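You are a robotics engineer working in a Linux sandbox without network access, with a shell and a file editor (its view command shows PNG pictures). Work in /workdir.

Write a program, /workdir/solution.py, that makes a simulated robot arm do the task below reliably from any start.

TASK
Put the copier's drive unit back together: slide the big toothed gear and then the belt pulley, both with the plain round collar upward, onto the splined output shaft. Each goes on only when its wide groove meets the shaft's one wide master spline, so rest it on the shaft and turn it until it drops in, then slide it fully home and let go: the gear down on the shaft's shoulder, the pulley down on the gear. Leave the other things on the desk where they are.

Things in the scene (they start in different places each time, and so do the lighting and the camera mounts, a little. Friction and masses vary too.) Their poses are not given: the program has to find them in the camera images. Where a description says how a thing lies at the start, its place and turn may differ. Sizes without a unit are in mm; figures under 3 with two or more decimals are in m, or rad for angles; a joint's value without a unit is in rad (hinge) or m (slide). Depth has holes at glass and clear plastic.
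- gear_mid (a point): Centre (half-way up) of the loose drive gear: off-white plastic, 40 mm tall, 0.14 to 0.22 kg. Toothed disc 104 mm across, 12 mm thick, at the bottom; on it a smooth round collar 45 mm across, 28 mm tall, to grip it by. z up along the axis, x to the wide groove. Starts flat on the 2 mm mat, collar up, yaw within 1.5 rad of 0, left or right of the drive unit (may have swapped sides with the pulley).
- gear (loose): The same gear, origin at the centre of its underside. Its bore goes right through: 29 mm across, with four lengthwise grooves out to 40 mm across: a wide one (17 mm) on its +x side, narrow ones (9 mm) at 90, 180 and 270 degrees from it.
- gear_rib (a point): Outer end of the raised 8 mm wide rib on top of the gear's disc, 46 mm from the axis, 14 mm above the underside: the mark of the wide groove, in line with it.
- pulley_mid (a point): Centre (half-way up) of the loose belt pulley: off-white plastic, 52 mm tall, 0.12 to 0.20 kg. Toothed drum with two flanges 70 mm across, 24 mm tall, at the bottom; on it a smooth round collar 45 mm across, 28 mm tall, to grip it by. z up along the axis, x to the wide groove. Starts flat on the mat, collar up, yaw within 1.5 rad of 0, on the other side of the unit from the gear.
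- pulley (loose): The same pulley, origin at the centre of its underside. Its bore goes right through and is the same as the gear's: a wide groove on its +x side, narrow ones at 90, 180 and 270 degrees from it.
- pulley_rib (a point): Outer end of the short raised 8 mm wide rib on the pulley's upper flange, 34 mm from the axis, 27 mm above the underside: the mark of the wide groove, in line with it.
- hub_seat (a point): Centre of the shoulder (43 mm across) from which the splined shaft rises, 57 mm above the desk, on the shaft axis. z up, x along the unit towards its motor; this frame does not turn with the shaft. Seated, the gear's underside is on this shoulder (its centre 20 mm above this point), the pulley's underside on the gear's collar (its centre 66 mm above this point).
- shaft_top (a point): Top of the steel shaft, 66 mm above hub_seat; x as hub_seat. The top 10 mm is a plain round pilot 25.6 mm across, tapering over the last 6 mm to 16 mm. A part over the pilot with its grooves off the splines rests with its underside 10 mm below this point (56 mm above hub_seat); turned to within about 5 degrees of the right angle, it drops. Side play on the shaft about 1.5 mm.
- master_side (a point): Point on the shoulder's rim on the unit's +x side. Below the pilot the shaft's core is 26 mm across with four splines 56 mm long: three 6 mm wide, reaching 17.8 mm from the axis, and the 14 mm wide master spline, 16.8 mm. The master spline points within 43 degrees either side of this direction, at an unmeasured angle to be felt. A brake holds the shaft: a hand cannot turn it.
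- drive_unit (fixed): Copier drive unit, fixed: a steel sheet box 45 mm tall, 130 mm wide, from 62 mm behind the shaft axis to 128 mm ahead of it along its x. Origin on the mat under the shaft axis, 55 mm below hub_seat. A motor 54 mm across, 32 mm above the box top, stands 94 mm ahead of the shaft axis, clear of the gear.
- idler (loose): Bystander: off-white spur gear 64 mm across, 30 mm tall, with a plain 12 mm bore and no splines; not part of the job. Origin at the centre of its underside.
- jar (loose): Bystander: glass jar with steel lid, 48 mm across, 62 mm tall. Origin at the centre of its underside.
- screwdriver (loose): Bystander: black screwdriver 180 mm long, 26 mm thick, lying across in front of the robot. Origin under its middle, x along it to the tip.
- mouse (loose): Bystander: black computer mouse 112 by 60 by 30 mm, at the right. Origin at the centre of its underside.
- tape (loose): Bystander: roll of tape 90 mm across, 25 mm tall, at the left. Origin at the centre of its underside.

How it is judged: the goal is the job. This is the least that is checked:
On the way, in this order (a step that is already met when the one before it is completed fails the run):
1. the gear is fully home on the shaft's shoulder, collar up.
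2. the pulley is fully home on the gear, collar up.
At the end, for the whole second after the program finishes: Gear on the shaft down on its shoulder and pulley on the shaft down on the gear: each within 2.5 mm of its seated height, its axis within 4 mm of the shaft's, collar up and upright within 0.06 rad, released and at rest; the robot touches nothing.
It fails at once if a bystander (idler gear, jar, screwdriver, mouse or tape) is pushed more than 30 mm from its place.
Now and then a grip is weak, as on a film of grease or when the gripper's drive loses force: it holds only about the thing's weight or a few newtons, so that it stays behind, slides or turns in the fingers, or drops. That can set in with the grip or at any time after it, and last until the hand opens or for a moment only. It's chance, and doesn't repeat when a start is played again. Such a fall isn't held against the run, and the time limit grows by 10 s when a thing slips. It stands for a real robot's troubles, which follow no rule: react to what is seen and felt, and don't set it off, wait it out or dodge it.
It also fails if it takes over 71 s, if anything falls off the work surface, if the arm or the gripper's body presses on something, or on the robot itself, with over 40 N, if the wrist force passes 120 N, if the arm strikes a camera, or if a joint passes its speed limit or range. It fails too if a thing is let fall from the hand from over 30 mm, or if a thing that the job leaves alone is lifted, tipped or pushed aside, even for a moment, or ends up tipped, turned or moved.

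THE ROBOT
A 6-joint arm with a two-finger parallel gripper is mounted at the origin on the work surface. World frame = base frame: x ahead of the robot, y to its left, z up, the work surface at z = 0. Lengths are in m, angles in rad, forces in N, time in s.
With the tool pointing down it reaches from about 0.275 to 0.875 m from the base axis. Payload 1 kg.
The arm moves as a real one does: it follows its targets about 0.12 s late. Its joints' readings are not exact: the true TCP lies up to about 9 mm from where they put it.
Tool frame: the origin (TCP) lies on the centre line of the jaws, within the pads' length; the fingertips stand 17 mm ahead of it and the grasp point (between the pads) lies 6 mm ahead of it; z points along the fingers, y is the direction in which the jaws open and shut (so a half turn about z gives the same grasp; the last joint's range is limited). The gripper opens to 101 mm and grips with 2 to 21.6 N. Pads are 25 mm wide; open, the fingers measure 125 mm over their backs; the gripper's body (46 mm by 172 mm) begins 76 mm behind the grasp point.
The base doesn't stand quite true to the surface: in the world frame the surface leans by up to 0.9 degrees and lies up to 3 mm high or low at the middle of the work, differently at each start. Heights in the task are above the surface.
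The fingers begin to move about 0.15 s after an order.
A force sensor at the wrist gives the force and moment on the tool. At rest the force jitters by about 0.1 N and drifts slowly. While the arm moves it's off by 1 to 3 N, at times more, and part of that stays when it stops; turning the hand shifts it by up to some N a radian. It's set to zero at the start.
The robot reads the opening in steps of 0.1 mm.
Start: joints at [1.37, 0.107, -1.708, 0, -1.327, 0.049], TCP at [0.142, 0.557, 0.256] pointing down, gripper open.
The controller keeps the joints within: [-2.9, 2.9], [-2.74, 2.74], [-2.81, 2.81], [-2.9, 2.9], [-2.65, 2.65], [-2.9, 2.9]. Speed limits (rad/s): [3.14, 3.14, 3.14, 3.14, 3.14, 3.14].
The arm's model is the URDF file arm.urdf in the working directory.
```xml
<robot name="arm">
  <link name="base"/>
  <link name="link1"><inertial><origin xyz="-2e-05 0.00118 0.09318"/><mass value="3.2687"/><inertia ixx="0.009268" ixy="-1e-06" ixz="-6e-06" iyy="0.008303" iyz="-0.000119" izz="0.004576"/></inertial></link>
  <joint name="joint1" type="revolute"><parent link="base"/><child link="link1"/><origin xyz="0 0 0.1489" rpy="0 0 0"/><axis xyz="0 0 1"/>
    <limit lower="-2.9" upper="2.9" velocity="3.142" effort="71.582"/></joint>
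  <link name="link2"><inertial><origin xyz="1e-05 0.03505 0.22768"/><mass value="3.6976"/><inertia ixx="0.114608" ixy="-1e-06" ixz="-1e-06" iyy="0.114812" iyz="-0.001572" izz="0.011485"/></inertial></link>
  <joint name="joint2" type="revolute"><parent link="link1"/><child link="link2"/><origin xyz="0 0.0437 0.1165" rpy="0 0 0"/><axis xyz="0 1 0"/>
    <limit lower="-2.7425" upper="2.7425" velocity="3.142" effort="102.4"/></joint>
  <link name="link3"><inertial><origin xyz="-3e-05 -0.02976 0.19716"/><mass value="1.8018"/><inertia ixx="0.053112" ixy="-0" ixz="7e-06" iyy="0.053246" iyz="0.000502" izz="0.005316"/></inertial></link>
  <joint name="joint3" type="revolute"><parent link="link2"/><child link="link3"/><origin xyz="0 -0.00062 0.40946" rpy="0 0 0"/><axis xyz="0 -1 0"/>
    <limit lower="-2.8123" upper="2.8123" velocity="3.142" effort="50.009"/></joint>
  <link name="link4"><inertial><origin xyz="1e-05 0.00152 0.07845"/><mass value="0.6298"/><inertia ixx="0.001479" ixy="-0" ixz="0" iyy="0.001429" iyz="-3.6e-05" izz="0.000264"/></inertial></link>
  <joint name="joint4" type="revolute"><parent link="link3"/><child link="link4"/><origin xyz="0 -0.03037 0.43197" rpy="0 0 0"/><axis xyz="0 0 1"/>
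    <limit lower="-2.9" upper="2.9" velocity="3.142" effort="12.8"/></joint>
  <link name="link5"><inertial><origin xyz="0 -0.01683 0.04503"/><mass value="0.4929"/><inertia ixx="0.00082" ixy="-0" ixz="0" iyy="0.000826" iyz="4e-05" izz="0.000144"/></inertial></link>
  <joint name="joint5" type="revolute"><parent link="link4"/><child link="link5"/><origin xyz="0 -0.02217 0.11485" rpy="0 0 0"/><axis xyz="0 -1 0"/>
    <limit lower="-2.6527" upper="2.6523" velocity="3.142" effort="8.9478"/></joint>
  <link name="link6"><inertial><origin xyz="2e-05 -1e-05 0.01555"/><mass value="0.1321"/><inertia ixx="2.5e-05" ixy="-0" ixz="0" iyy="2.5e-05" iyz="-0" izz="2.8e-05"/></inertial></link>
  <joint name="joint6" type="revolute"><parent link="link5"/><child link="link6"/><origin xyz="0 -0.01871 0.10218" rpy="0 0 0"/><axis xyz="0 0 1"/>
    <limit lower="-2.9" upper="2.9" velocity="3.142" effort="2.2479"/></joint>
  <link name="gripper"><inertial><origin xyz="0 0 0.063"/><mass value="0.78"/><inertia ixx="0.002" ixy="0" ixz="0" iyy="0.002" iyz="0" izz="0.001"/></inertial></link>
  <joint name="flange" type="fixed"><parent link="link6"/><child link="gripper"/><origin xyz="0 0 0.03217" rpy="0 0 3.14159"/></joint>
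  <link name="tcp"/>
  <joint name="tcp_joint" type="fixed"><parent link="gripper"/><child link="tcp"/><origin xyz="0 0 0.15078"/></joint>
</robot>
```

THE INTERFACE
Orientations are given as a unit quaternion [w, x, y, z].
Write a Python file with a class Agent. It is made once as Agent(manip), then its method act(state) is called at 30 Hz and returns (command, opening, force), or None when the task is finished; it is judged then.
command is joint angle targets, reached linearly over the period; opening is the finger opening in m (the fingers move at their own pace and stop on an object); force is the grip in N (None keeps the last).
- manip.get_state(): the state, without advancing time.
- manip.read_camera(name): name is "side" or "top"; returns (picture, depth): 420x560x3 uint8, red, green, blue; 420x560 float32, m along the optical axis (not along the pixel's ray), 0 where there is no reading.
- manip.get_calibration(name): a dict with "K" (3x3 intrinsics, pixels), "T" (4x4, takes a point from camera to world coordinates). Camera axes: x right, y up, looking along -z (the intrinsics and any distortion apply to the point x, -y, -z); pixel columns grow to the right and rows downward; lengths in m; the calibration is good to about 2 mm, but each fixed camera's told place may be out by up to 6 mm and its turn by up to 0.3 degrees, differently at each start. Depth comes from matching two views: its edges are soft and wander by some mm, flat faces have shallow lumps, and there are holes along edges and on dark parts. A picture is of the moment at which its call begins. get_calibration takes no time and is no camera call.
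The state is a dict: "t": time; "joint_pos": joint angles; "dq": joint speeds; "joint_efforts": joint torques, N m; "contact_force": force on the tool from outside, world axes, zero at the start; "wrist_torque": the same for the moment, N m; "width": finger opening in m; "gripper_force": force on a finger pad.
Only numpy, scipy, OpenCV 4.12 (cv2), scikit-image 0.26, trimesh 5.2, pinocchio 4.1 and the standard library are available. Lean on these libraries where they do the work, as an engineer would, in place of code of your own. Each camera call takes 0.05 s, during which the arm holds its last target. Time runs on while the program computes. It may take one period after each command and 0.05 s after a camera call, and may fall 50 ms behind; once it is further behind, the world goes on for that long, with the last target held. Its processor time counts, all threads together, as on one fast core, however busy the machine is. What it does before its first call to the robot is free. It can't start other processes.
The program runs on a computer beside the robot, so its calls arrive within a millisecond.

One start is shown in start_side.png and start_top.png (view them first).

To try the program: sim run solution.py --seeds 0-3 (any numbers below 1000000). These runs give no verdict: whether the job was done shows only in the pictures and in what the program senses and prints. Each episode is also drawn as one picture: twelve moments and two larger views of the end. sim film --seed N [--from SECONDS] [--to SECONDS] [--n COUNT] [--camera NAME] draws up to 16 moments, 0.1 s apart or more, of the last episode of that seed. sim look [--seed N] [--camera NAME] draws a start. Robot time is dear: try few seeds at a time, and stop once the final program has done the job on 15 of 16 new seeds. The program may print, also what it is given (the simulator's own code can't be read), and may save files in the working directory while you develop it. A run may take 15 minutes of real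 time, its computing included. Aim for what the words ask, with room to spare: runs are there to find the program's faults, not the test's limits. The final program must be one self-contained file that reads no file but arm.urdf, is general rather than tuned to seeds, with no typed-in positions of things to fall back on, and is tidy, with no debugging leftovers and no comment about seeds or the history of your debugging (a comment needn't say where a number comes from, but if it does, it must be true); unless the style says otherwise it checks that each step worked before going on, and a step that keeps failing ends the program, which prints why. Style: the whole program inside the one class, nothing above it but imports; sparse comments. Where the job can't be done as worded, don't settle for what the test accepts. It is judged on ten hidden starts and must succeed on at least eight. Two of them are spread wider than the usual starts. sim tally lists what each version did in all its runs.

View /workdir/start_side.png

View /workdir/start_top.png

```bash
cd /workdir; ls -la; sim --help; cat arm.urdf | head -50; nproc; python3 -V
```

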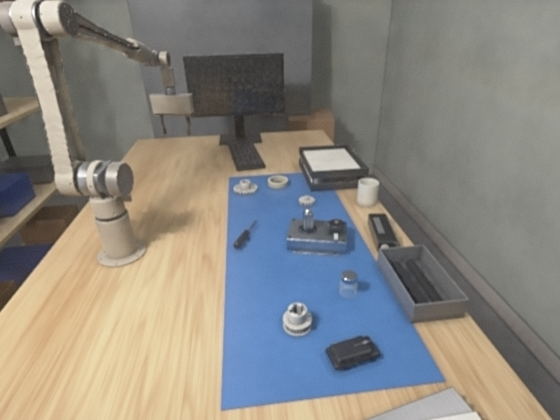

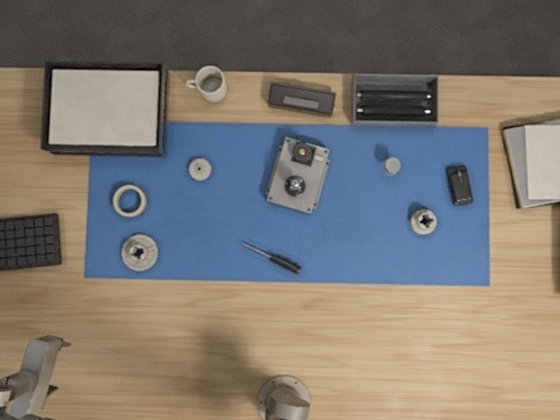

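```text
total 608
drwxr-xr-x  3 agent agent   4096 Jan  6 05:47 .
drwxr-xr-x 23 root  root    4096 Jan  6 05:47 ..
-rw-r--r--  1 agent agent   3043 Jan  1  1970 arm.urdf
drwxr-xr-x  2 agent agent   4096 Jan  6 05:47 pics
-rw-r--r--  1 agent agent 291645 Jan  1  1970 start_side.png
-rw-r--r--  1 agent agent 308646 Jan  1  1970 start_top.png
usage: sim [-h] {run,look,film,tally} ...

positional arguments:
  {run,look,film,tally}

options:
  -h, --help            show this help message and exit
<robot name="arm">
  <link name="base"/>
  <link name="link1"><inertial><origin xyz="-2e-05 0.00118 0.09318"/><mass value="3.2687"/><inertia ixx="0.009268" ixy="-1e-06" ixz="-6e-06" iyy="0.008303" iyz="-0.000119" izz="0.004576"/></inertial></link>
  <joint name="joint1" type="revolute"><parent link="base"/><child link="link1"/><origin xyz="0 0 0.1489" rpy="0 0 0"/><axis xyz="0 0 1"/>
    <limit lower="-2.9" upper="2.9" velocity="3.142" effort="71.582"/></joint>
  <link name="link2"><inertial><origin xyz="1e-05 0.03505 0.22768"/><mass value="3.6976"/><inertia ixx="0.114608" ixy="-1e-06" ixz="-1e-06" iyy="0.114812" iyz="-0.001572" izz="0.011485"/></inertial></link>
  <joint name="joint2" type="revolute"><parent link="link1"/><child link="link2"/><origin xyz="0 0.0437 0.1165" rpy="0 0 0"/><axis xyz="0 1 0"/>
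    <limit lower="-2.7425" upper="2.7425" velocity="3.142" effort="102.4"/></joint>
  <link name="link3"><inertial><origin xyz="-3e-05 -0.02976 0.19716"/><mass value="1.8018"/><inertia ixx="0.053112" ixy="-0" ixz="7e-06" iyy="0.053246" iyz="0.000502" izz="0.005316"/></inertial></link>
  <joint name="joint3" type="revolute"><parent link="link2"/><child link="link3"/><origin xyz="0 -0.00062 0.40946" rpy="0 0 0"/><axis xyz="0 -1 0"/>
    <limit lower="-2.8123" upper="2.8123" velocity="3.142" effort="50.009"/></joint>
  <link name="link4"><inertial><origin xyz="1e-05 0.00152 0.07845"/><mass value="0.6298"/><inertia ixx="0.001479" ixy="-0" ixz="0" iyy="0.001429" iyz="-3.6e-05" izz="0.000264"/></inertial></link>
  <joint name="joint4" type="revolute"><parent link="link3"/><child link="link4"/><origin xyz="0 -0.03037 0.43197" rpy="0 0 0"/><axis xyz="0 0 1"/>
    <limit lower="-2.9" upper="2.9" velocity="3.142" effort="12.8"/></joint>
  <link name="link5"><inertial><origin xyz="0 -0.01683 0.04503"/><mass value="0.4929"/><inertia ixx="0.00082" ixy="-0" ixz="0" iyy="0.000826" iyz="4e-05" izz="0.000144"/></inertial></link>
  <joint name="joint5" type="revolute"><parent link="link4"/><child link="link5"/><origin xyz="0 -0.02217 0.11485" rpy="0 0 0"/><axis xyz="0 -1 0"/>
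    <limit lower="-2.6527" upper="2.6523" velocity="3.142" effort="8.9478"/></joint>
  <link name="link6"><inertial><origin xyz="2e-05 -1e-05 0.01555"/><mass value="0.1321"/><inertia ixx="2.5e-05" ixy="-0" ixz="0" iyy="2.5e-05" iyz="-0" izz="2.8e-05"/></inertial></link>
  <joint name="joint6" type="revolute"><parent link="link5"/><child link="link6"/><origin xyz="0 -0.01871 0.10218" rpy="0 0 0"/><axis xyz="0 0 1"/>
    <limit lower="-2.9" upper="2.9" velocity="3.142" effort="2.2479"/></joint>
  <link name="gripper"><inertial><origin xyz="0 0 0.063"/><mass value="0.78"/><inertia ixx="0.002" ixy="0" ixz="0" iyy="0.002" iyz="0" izz="0.001"/></inertial></link>
  <joint name="flange" type="fixed"><parent link="link6"/><child link="gripper"/><origin xyz="0 0 0.03217" rpy="0 0 3.14159"/></joint>
  <link name="tcp"/>
  <joint name="tcp_joint" type="fixed"><parent link="gripper"/><child link="tcp"/><origin xyz="0 0 0.15078"/></joint>
</robot>4
Python 3.13.15
```

```bash
cd /workdir; sim run --help; sim look --help; sim film --help; ls pics; mkdir -p dev data; cat > dev/cap.py <<'E'
import numpy as np, pickle, time, os, glob
class Agent:
    def __init__(s, m):
        s.m=m
    def act(s, st):
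        d={'st':st}
        for c in ('top','side'):
            d[c]=[s.m.read_camera(c) for _ in range(4)]
            d[c+'_cal']=s.m.get_calibration(c)
        n=len(glob.glob('/workdir/data/cap*.pkl'))
        pickle.dump(d,open(f'/workdir/data/cap{n}.pkl','wb'))
        print(n,st,d['top_cal'],d['side_cal'])
        return None
E
time sim run dev/cap.py --seeds 0-5; ls data pics
```

```text
usage: sim run [-h] [--seeds SEEDS] [--film] program

positional arguments:
  program

options:
  -h, --help     show this help message and exit
  --seeds SEEDS
  --film
usage: sim look [-h] [--seed SEED] [--camera CAMERA]

options:
  -h, --help       show this help message and exit
  --seed SEED
  --camera CAMERA
usage: sim film [-h] [--seed SEED] [--from START] [--to STOP] [--n N]
                [--camera CAMERA]

options:
  -h, --help       show this help message and exit
  --seed SEED
  --from START
  --to STOP
  --n N
  --camera CAMERA
seed 0: ran (1.7 s)
  peaks (forces smoothed over 0.04 s; joint_speed as a share of its limit): {'wrist_N': 0.34, 'joint_speed': 0.0}
  printed:
    3 {'t': 0.0, 'joint_pos': array([ 1.36993284,  0.10649862, -1.72181802,  0.00260427, -1.32655401,
            0.04897999]), 'dq': array([ 0.00250144,  0.0030917 , -0.00686869,  0.00168104, -0.00225423,
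           -0.00059056]), 'joint_efforts': array([-9.12873963e-03, -1.71687311e+01,  1.35298744e+01, -5.97483975e-01,
           -1.01713916e-01,  1.03826004e-03]), 'contact_force': array([0., 0., 0.]), 'wrist_torque': array([-5.88790292e-05, -8.28446752e-04,  5.01136056e-04]), 'gripper_force': 0.0, 'width': 0.10069700000000001} {'K': array([[570.02745529,   0.        , 282.03886082],
           [  0.        , 570.02745529, 206.69821833],
           [  0.        ,   0.        ,   1.        ]]), 'T': array([[-0.00735379,  0.99694811, -0.0777199 ,  0.4330862 ],
           [-0.99994723, -0.0078889 , -0.00658037, -0.02573424],
           [-0.00717341,  0.07766741,  0.99695352,  1.62457929],
           [ 0.        ,  0.        ,  0.        ,  1.        ]])} {'K': array([[355.24206298,   0.        , 284.41329273],
           [  0.        , 355.24206298, 213.0712362 ],
           [  0.        ,   0.        ,   1.        ]]), 'T': array([[ 0.99359436,  0.04511859, -0.10360774,  0.43614108],
           [-0.11279331,  0.4521198 , -0.88479679, -1.02369102],
           [ 0.00692232,  0.89081536,  0.45431276,  0.61876576],
           [ 0.        ,  0.        ,  0.        ,  1.        ]])}
seed 1: ran (1.7 s)
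  peaks (forces smoothed over 0.04 s; joint_speed as a share of its limit): {'wrist_N': 0.37, 'joint_speed': 0.0}
  printed:
    0 {'t': 0.0, 'joint_pos': array([ 1.37006434,  0.10650967, -1.72189566,  0.0026797 , -1.32668531,
            0.04901127]), 'dq': array([ 0.00075406,  0.00402834, -0.00665114,  0.0013756 , -0.0001191 ,
            0.00230762]), 'joint_efforts': array([-3.28154341e-01, -1.69618686e+01,  1.35931087e+01, -6.34873802e-01,
           -7.70494014e-02,  2.87635528e-03]), 'contact_force': array([0., 0., 0.]), 'wrist_torque': array([0.00960217, 0.00640108, 0.0036182 ]), 'gripper_force': 0.0, 'width': 0.10069700000000001} {'K': array([[570.02745529,   0.        , 282.03886082],
           [  0.        , 570.02745529, 206.69821833],
           [  0.        ,   0.        ,   1.        ]]), 'T': array([[-2.01712592e-02,  9.97152261e-01, -7.26669749e-02,
             4.35582290e-01],
           [-9.99793547e-01, -2.02956909e-02, -9.74297964e-04,
            -2.46116881e-04],
           [-2.44634988e-03,  7.26323198e-02,  9.97355785e-01,
             1.64440695e+00],
           [ 0.00000000e+00,  0.00000000e+00,  0.00000000e+00,
             1.00000000e+00]])} {'K': array([[355.24206298,   0.        , 284.41329273],
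           [  0.        , 355.24206298, 213.0712362 ],
           [  0.        ,   0.        ,   1.        ]]), 'T': array([[ 0.99097377,  0.09375178, -0.09582065,  0.44349987],
           [-0.12882876,  0.46835957, -0.87409523, -1.00363441],
           [-0.03706947,  0.8785499 ,  0.47620997,  0.64096308],
           [ 0.        ,  0.        ,  0.        ,  1.        ]])}
seed 2: ran (1.7 s)
  peaks (forces smoothed over 0.04 s; joint_speed as a share of its limit): {'wrist_N': 0.32, 'joint_speed': 0.0}
  printed:
    1 {'t': 0.0, 'joint_pos': array([ 1.36993089,  0.1065089 , -1.72181245,  0.00257709, -1.32653267,
            0.04901879]), 'dq': array([ 0.000803  ,  0.00276614, -0.00395717,  0.00358777,  0.00239804,
           -0.00173035]), 'joint_efforts': array([-5.71127718e-03, -1.72238440e+01,  1.35153623e+01, -5.89040132e-01,
           -1.06118438e-01, -2.59495283e-03]), 'contact_force': array([0., 0., 0.]), 'wrist_torque': array([-0.0001474 ,  0.00139499,  0.00105195]), 'gripper_force': 0.0, 'width': 0.10069700000000001} {'K': array([[570.02745529,   0.        , 282.03886082],
           [  0.        , 570.02745529, 206.69821833],
           [  0.        ,   0.        ,   1.        ]]), 'T': array([[ 0.01456881,  0.99623611, -0.08544804,  0.42223757],
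           [-0.999851  ,  0.01530626,  0.00798157, -0.00179405],
           [ 0.00925942,  0.08531903,  0.99631066,  1.64756694],
           [ 0.        ,  0.        ,  0.        ,  1.        ]])} {'K': array([[355.24206298,   0.        , 284.41329273],
           [  0.        , 355.24206298, 213.0712362 ],
           [  0.        ,   0.        ,   1.        ]]), 'T': array([[ 0.99196625,  0.04930867, -0.1164973 ,  0.43009783],
           [-0.12577649,  0.48297444, -0.86655407, -1.00704436],
           [ 0.01353659,  0.87424501,  0.48529622,  0.64942563],
           [ 0.        ,  0.        ,  0.        ,  1.        ]])}
seed 3: ran (1.7 s)
  peaks (forces smoothed over 0.04 s; joint_speed as a share of its limit): {'wrist_N': 0.1, 'joint_speed': 0.0}
  printed:
    2 {'t': 0.0, 'joint_pos': array([ 1.36975951,  0.10684228, -1.70777498,  0.00242982, -1.32688314,
            0.04900442]), 'dq': array([ 0.00105255,  0.00029343,  0.0018131 ,  0.00284853, -0.00054479,
           -0.00108793]), 'joint_efforts': array([ 2.39988211e-01, -1.74829290e+01,  1.45541637e+01, -5.34296070e-01,
           -6.87345341e-02, -8.29471083e-04]), 'contact_force': array([0., 0., 0.]), 'wrist_torque': array([-0.00755925,  0.00118399,  0.00576261]), 'gripper_force': 0.0, 'width': 0.10069700000000001} {'K': array([[570.02745529,   0.        , 282.03886082],
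           [  0.        , 570.02745529, 206.69821833],
           [  0.        ,   0.        ,   1.        ]]), 'T': array([[ 0.02350542,  0.99697191, -0.07412491,  0.41508731],
           [-0.99968045,  0.02274998, -0.01101959, -0.00855497],
           [-0.00929988,  0.07436024,  0.99718808,  1.64517162],
           [ 0.        ,  0.        ,  0.        ,  1.        ]])} {'K': array([[355.24206298,   0.        , 284.41329273],
           [  0.        , 355.24206298, 213.0712362 ],
           [  0.        ,   0.        ,   1.        ]]), 'T': array([[ 0.99224492,  0.03512798, -0.11923103,  0.40628687],
           [-0.12197731,  0.45967937, -0.87966835, -0.99731457],
           [ 0.02390708,  0.88738994,  0.46039934,  0.61662124],
           [ 0.        ,  0.        ,  0.        ,  1.        ]])}
seed 4: ran (1.7 s)
  peaks (forces smoothed over 0.04 s; joint_speed as a share of its limit): {'wrist_N': 0.16, 'joint_speed': 0.0}
  printed:
    5 {'t': 0.0, 'joint_pos': array([ 1.37000183,  0.10684656, -1.70776066,  0.00265378, -1.32757313,
            0.0490057 ]), 'dq': array([ 7.54183963e-04, -1.40819721e-04,  1.27853382e-03, -5.65062678e-05,
           -2.20347842e-03,  4.01693309e-04]), 'joint_efforts': array([-1.47295682e-01, -1.72666285e+01,  1.46118697e+01, -5.93230505e-01,
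           -5.64494888e-02, -1.95069851e-03]), 'contact_force': array([0., 0., 0.]), 'wrist_torque': array([ 0.00134095, -0.00250803,  0.01173634]), 'gripper_force': 0.0, 'width': 0.10069700000000001} {'K': array([[570.02745529,   0.        , 282.03886082],
           [  0.        , 570.02745529, 206.69821833],
           [  0.        ,   0.        ,   1.        ]]), 'T': array([[ 0.01196164,  0.99681853, -0.07880184,  0.43074374],
           [-0.99989419,  0.01127158, -0.00919582, -0.01033837],
           [-0.00827834,  0.0789035 ,  0.99684789,  1.6505248 ],
           [ 0.        ,  0.        ,  0.        ,  1.        ]])} {'K': array([[355.24206298,   0.        , 284.41329273],
           [  0.        , 355.24206298, 213.0712362 ],
           [  0.        ,   0.        ,   1.        ]]), 'T': array([[ 0.9973122 ,  0.04155186, -0.06034751,  0.45698315],
           [-0.07285544,  0.47498288, -0.87697398, -1.02956276],
           [-0.00777587,  0.87901349,  0.47673349,  0.66000372],
           [ 0.        ,  0.        ,  0.        ,  1.        ]])}
seed 5: ran (1.7 s)
  peaks (forces smoothed over 0.04 s; joint_speed as a share of its limit): {'wrist_N': 0.36, 'joint_speed': 0.0}
  printed:
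    4 {'t': 0.0, 'joint_pos': array([ 1.3699355 ,  0.11635831, -1.70749683,  0.00251675, -1.32685439,
            0.04899046]), 'dq': array([ 0.00122903,  0.00409598, -0.0056619 , -0.00032525, -0.0041315 ,
           -0.00012746]), 'joint_efforts': array([-7.00685362e-02, -1.66802322e+01,  1.42053508e+01, -5.84273494e-01,
           -8.28650562e-02,  1.27256644e-03]), 'contact_force': array([0., 0., 0.]), 'wrist_torque': array([-0.01129495, -0.00397256, -0.00096362]), 'gripper_force': 0.0, 'width': 0.10069700000000001} {'K': array([[570.02745529,   0.        , 282.03886082],
           [  0.        , 570.02745529, 206.69821833],
           [  0.        ,   0.        ,   1.        ]]), 'T': array([[-1.61944391e-02,  9.97118900e-01, -7.41055942e-02,
             4.25564893e-01],
           [-9.99868849e-01, -1.61616930e-02,  1.04156382e-03,
            -1.08138165e-02],
           [-1.59108886e-04,  7.41127427e-02,  9.97249856e-01,
             1.63333221e+00],
           [ 0.00000000e+00,  0.00000000e+00,  0.00000000e+00,
             1.00000000e+00]])} {'K': array([[355.24206298,   0.        , 284.41329273],
           [  0.        , 355.24206298, 213.0712362 ],
           [  0.        ,   0.        ,   1.        ]]), 'T': array([[ 0.99071672,  0.08192546, -0.10848319,  0.41875125],
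           [-0.13366595,  0.4416211 , -0.88718894, -1.01568526],
           [-0.0247749 ,  0.89345342,  0.44847205,  0.63059439],
           [ 0.        ,  0.        ,  0.        ,  1.        ]])}
6 run
data:
cap0.pkl
cap1.pkl
cap2.pkl
cap3.pkl
cap4.pkl
cap5.pkl

pics:

real	0m16.345s
user	0m0.031s
sys	0m0.017s
```

```bash
cd /workdir; cat > dev/v1.py <<'E'
import numpy as np,pickle,cv2
def cloud(dep,cal):
    K,T=cal['K'],cal['T']
    v,u=np.mgrid[:420,:560]
    p=np.stack([(u-K[0,2])/K[0,0]*dep,-(v-K[1,2])/K[1,1]*dep,-dep],-1)
    return p@T[:3,:3].T+T[:3,3]
rows=[]
for i in range(6):
    d=pickle.load(open(f'data/cap{i}.pkl','rb'))
    im,dep=d['top'][0]
    P=cloud(dep,d['top_cal'])
    z=np.clip((P[...,2]+.01)/.14,0,1)
    c=cv2.applyColorMap((z*255).astype('u1'),cv2.COLORMAP_TURBO);c[dep==0]=0
    rows.append(np.hstack([im[100:310,50:520,::-1],c[100:310,50:520]]))
    if i==0:
        print(d['top_cal'].keys())
        D=np.array([x[1] for x in d['top']]);I=np.array([x[0] for x in d['top']]).astype(float)
        print(D[:,230:260,330:390].std(0).mean(),P[230:260,330:390,2].std(),I.std(0).mean())
cv2.imwrite('pics/a.png',cv2.resize(np.vstack(rows[:3]),None,fx=2,fy=2,interpolation=cv2.INTER_NEAREST))
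cv2.imwrite('pics/b.png',cv2.resize(np.vstack(rows[3:]),None,fx=2,fy=2,interpolation=cv2.INTER_NEAREST))
E
python3 dev/v1.py
```

View /workdir/pics/a.png

View /workdir/pics/b.png

```text
dict_keys(['K', 'T'])
0.012970941 0.1095053645000175 1.4673579593202384
```

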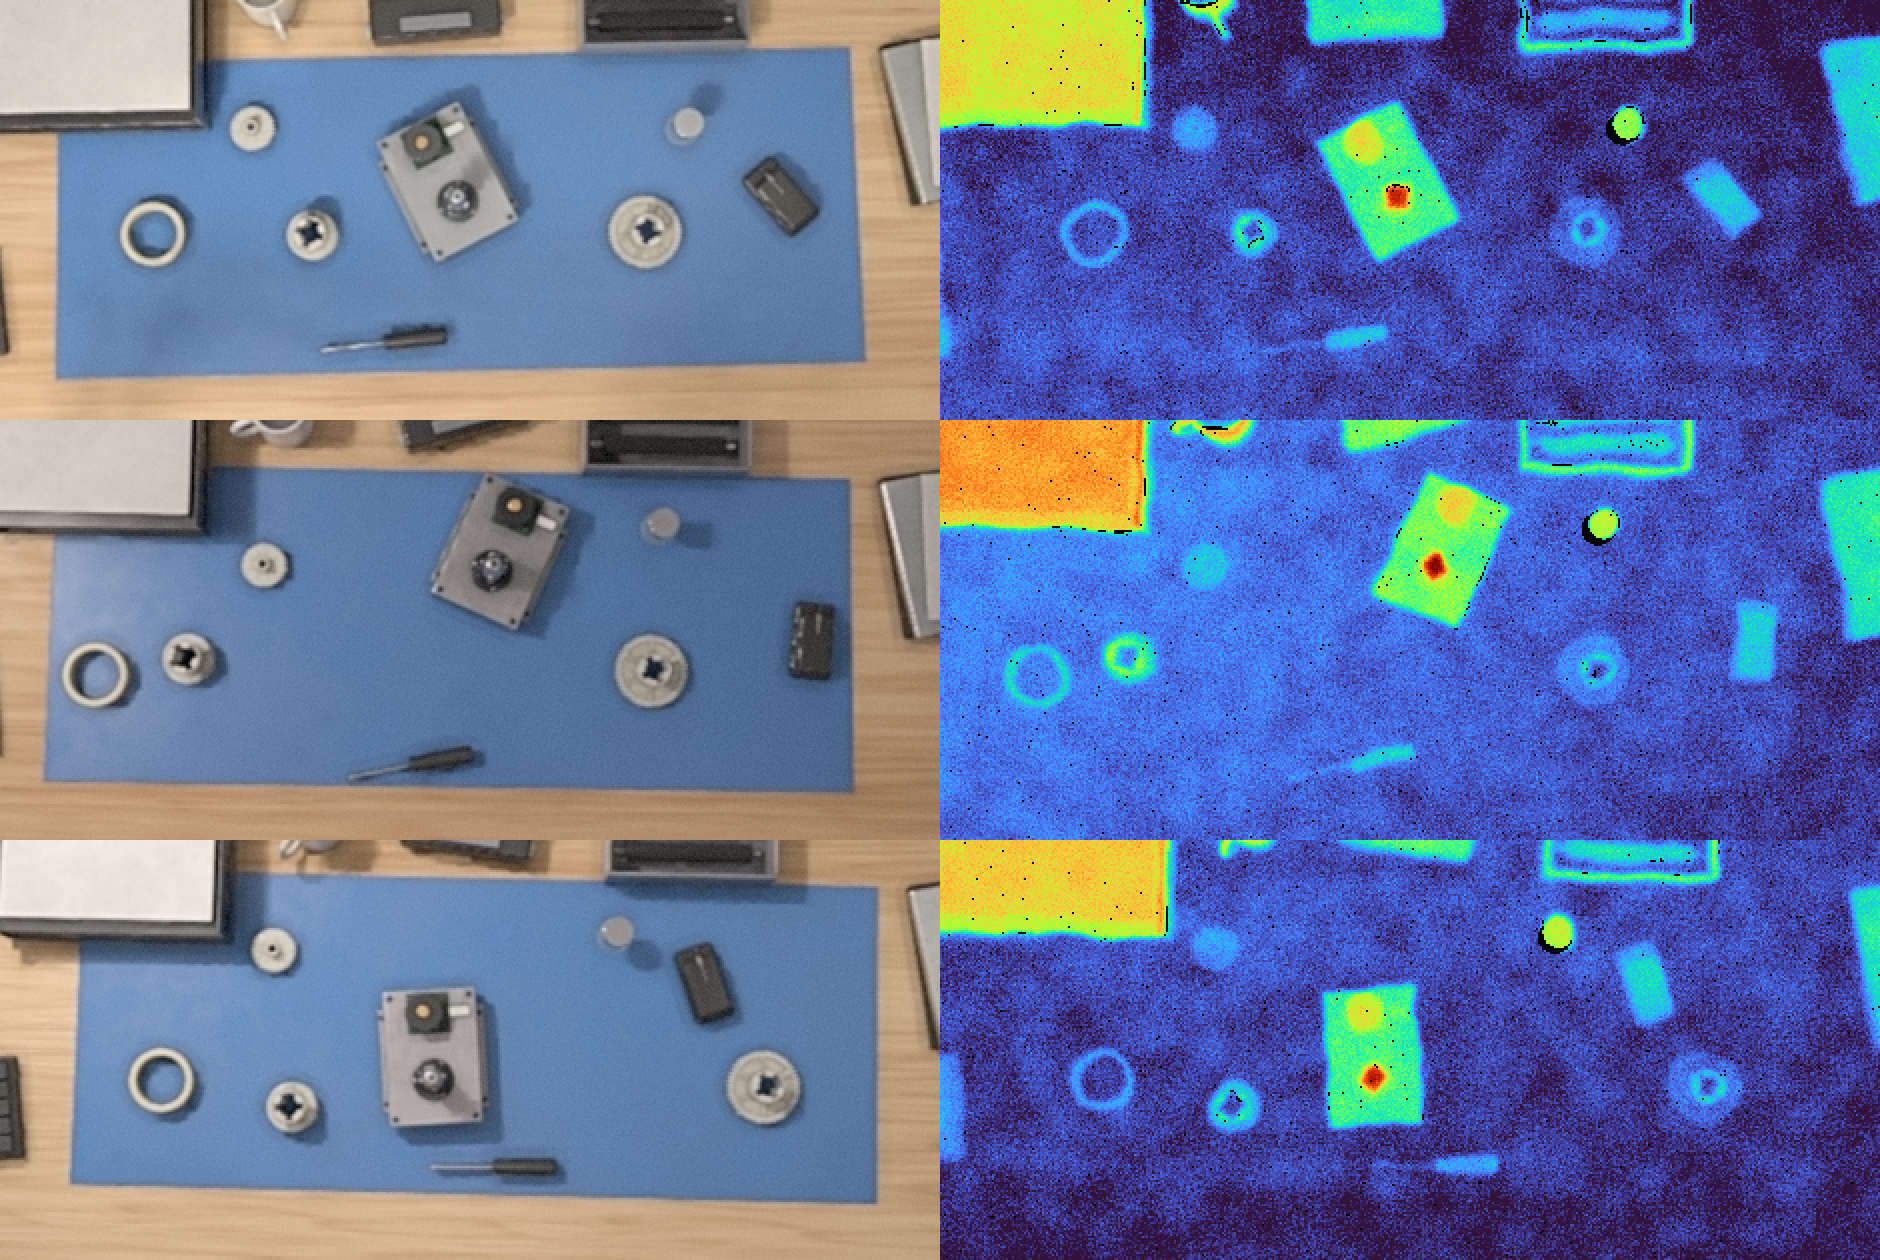

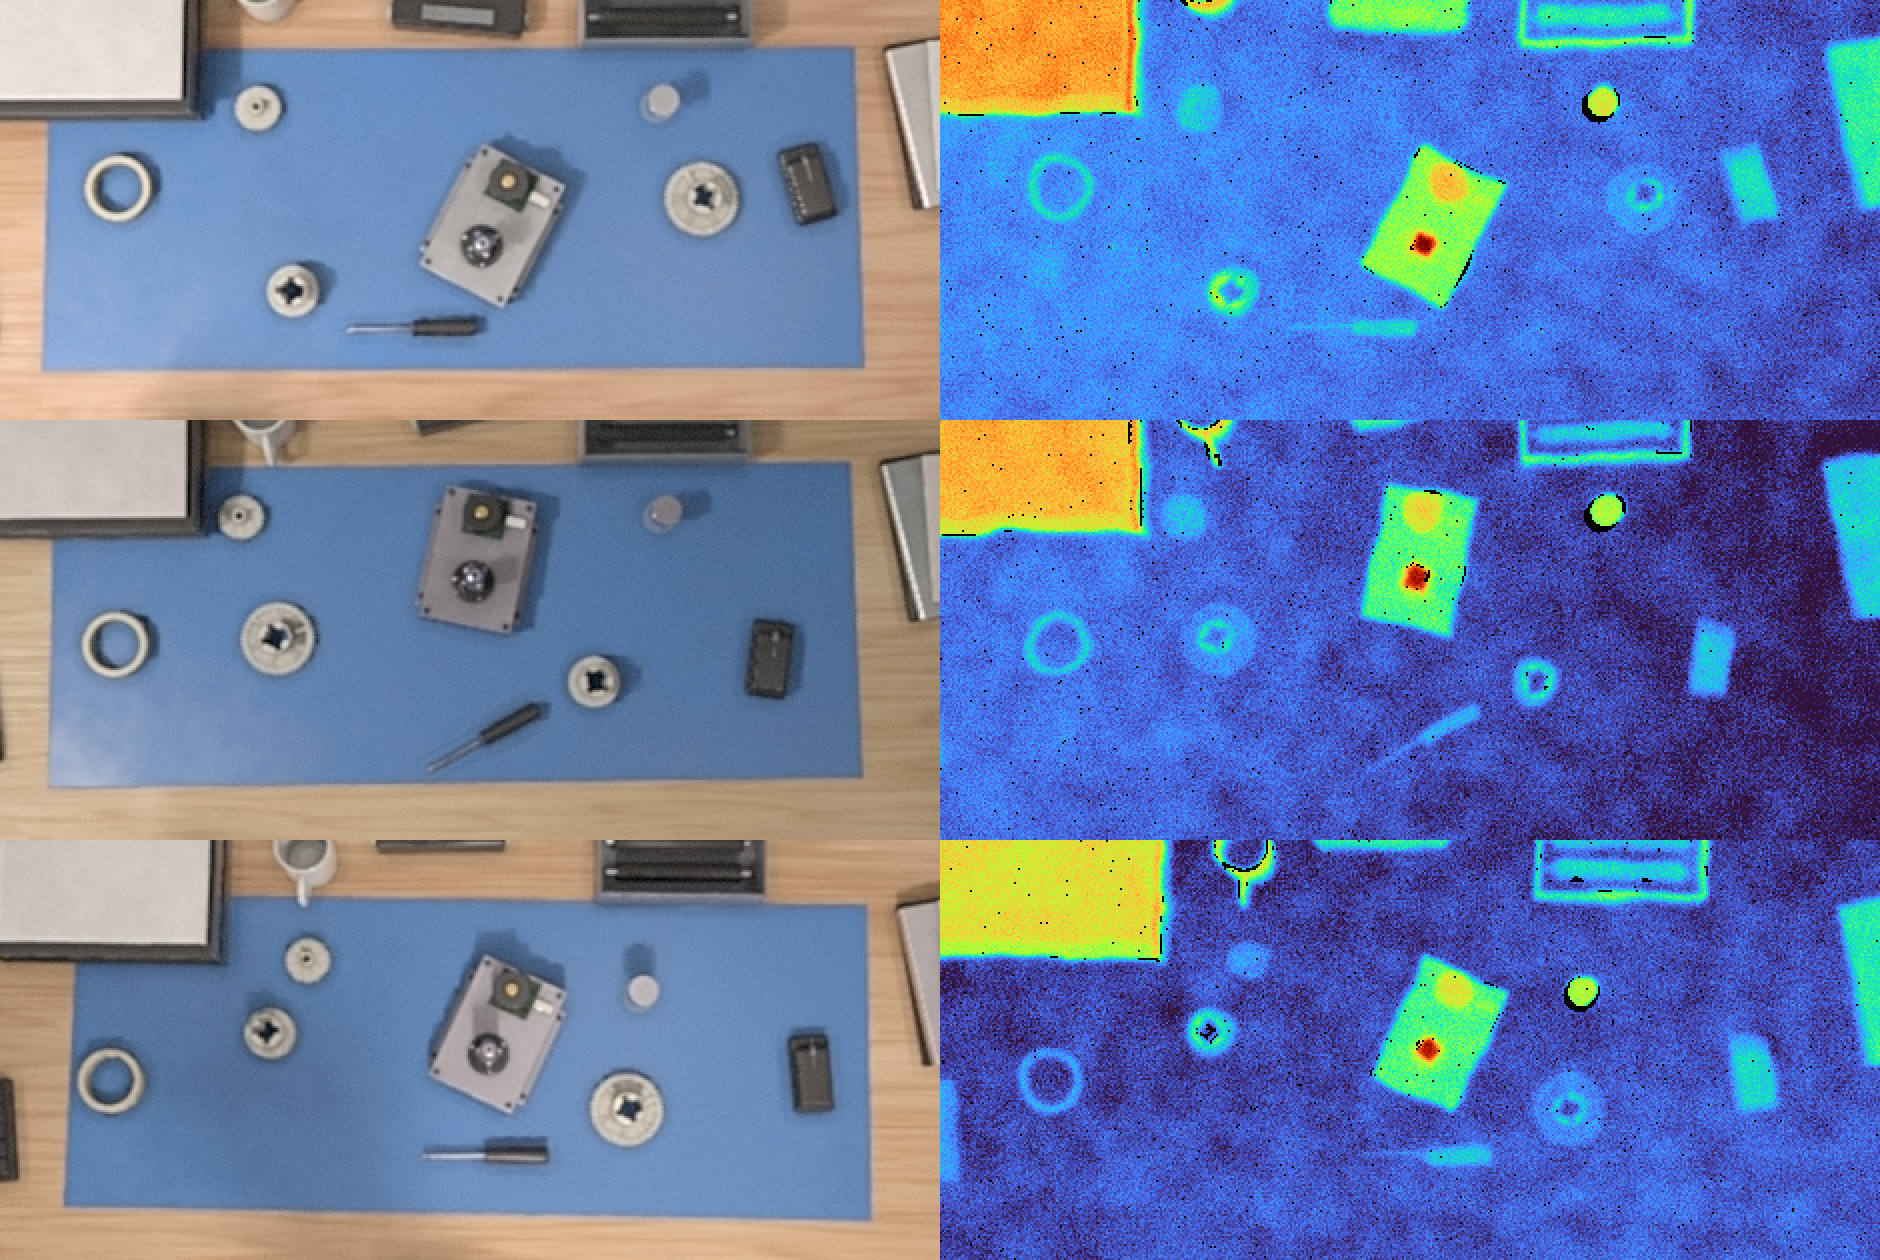

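```bash
cd /workdir; cat > dev/v2.py <<'E'
import numpy as np,pickle,cv2
pts=[[(646,232),(312,236),(456,200)],[(651,250),(188,238),(492,148)],[(763,246),(292,267),(433,238)],[(702,199),(293,290),(481,245)],[(278,218),(594,261),(472,160)],[(626,267),(269,192),(488,213)]]
def proj(p,cal):
    K,T=cal['K'],cal['T']; c=(p-T[:3,3])@T[:3,:3]
    return K[0,2]+K[0,0]*c[0]/-c[2],K[1,2]-K[1,1]*c[1]/-c[2]
def back(u,v,z,cal):
    K,T=cal['K'],cal['T']; r=T[:3,:3]@np.array([(u-K[0,2])/K[0,0],-(v-K[1,2])/K[1,1],-1]); return T[:3,3]+r*(z-T[2,3])/r[2]
rows=[]
for i in range(6):
    d=pickle.load(open(f'data/cap{i}.pkl','rb'))
    im=np.mean([x[0] for x in d['top']],0).astype('u1')[...,::-1]
    sd=np.mean([x[0] for x in d['side']],0).astype('u1')[...,::-1]
    r=[];r2=[]
    for (x,y),z in zip(pts[i],(.02,.03,.09)):
        u,v=x/2+50,y/2+100
        r.append(cv2.resize(cv2.getRectSubPix(im,(44,44),(u,v)),(308,308),interpolation=cv2.INTER_CUBIC))
        p=back(u,v,z,d['top_cal']);print(i,p.round(3))
        r2.append(cv2.resize(cv2.getRectSubPix(sd,(56,56),proj(p,d['side_cal'])),(308,308),interpolation=cv2.INTER_CUBIC))
    rows.append(np.hstack(r+r2))
cv2.imwrite('pics/a.png',np.vstack(rows))
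E
python3 dev/v2.py
```

View /workdir/pics/a.png

```text
0 [ 0.522 -0.258  0.02 ]
0 [0.525 0.218 0.03 ]
0 [0.567 0.012 0.09 ]
1 [ 0.513 -0.283  0.02 ]
1 [0.52  0.376 0.03 ]
1 [ 0.647 -0.051  0.09 ]
2 [ 0.499 -0.417  0.02 ]
2 [0.453 0.251 0.03 ]
2 [0.496 0.05  0.09 ]
3 [ 0.576 -0.351  0.02 ]
3 [0.452 0.225 0.03 ]
3 [ 0.51  -0.038  0.09 ]
4 [0.543 0.252 0.02 ]
4 [ 0.475 -0.194  0.03 ]
4 [ 0.613 -0.024  0.09 ]
5 [ 0.485 -0.227  0.02 ]
5 [0.586 0.284 0.03 ]
5 [ 0.555 -0.029  0.09 ]
```

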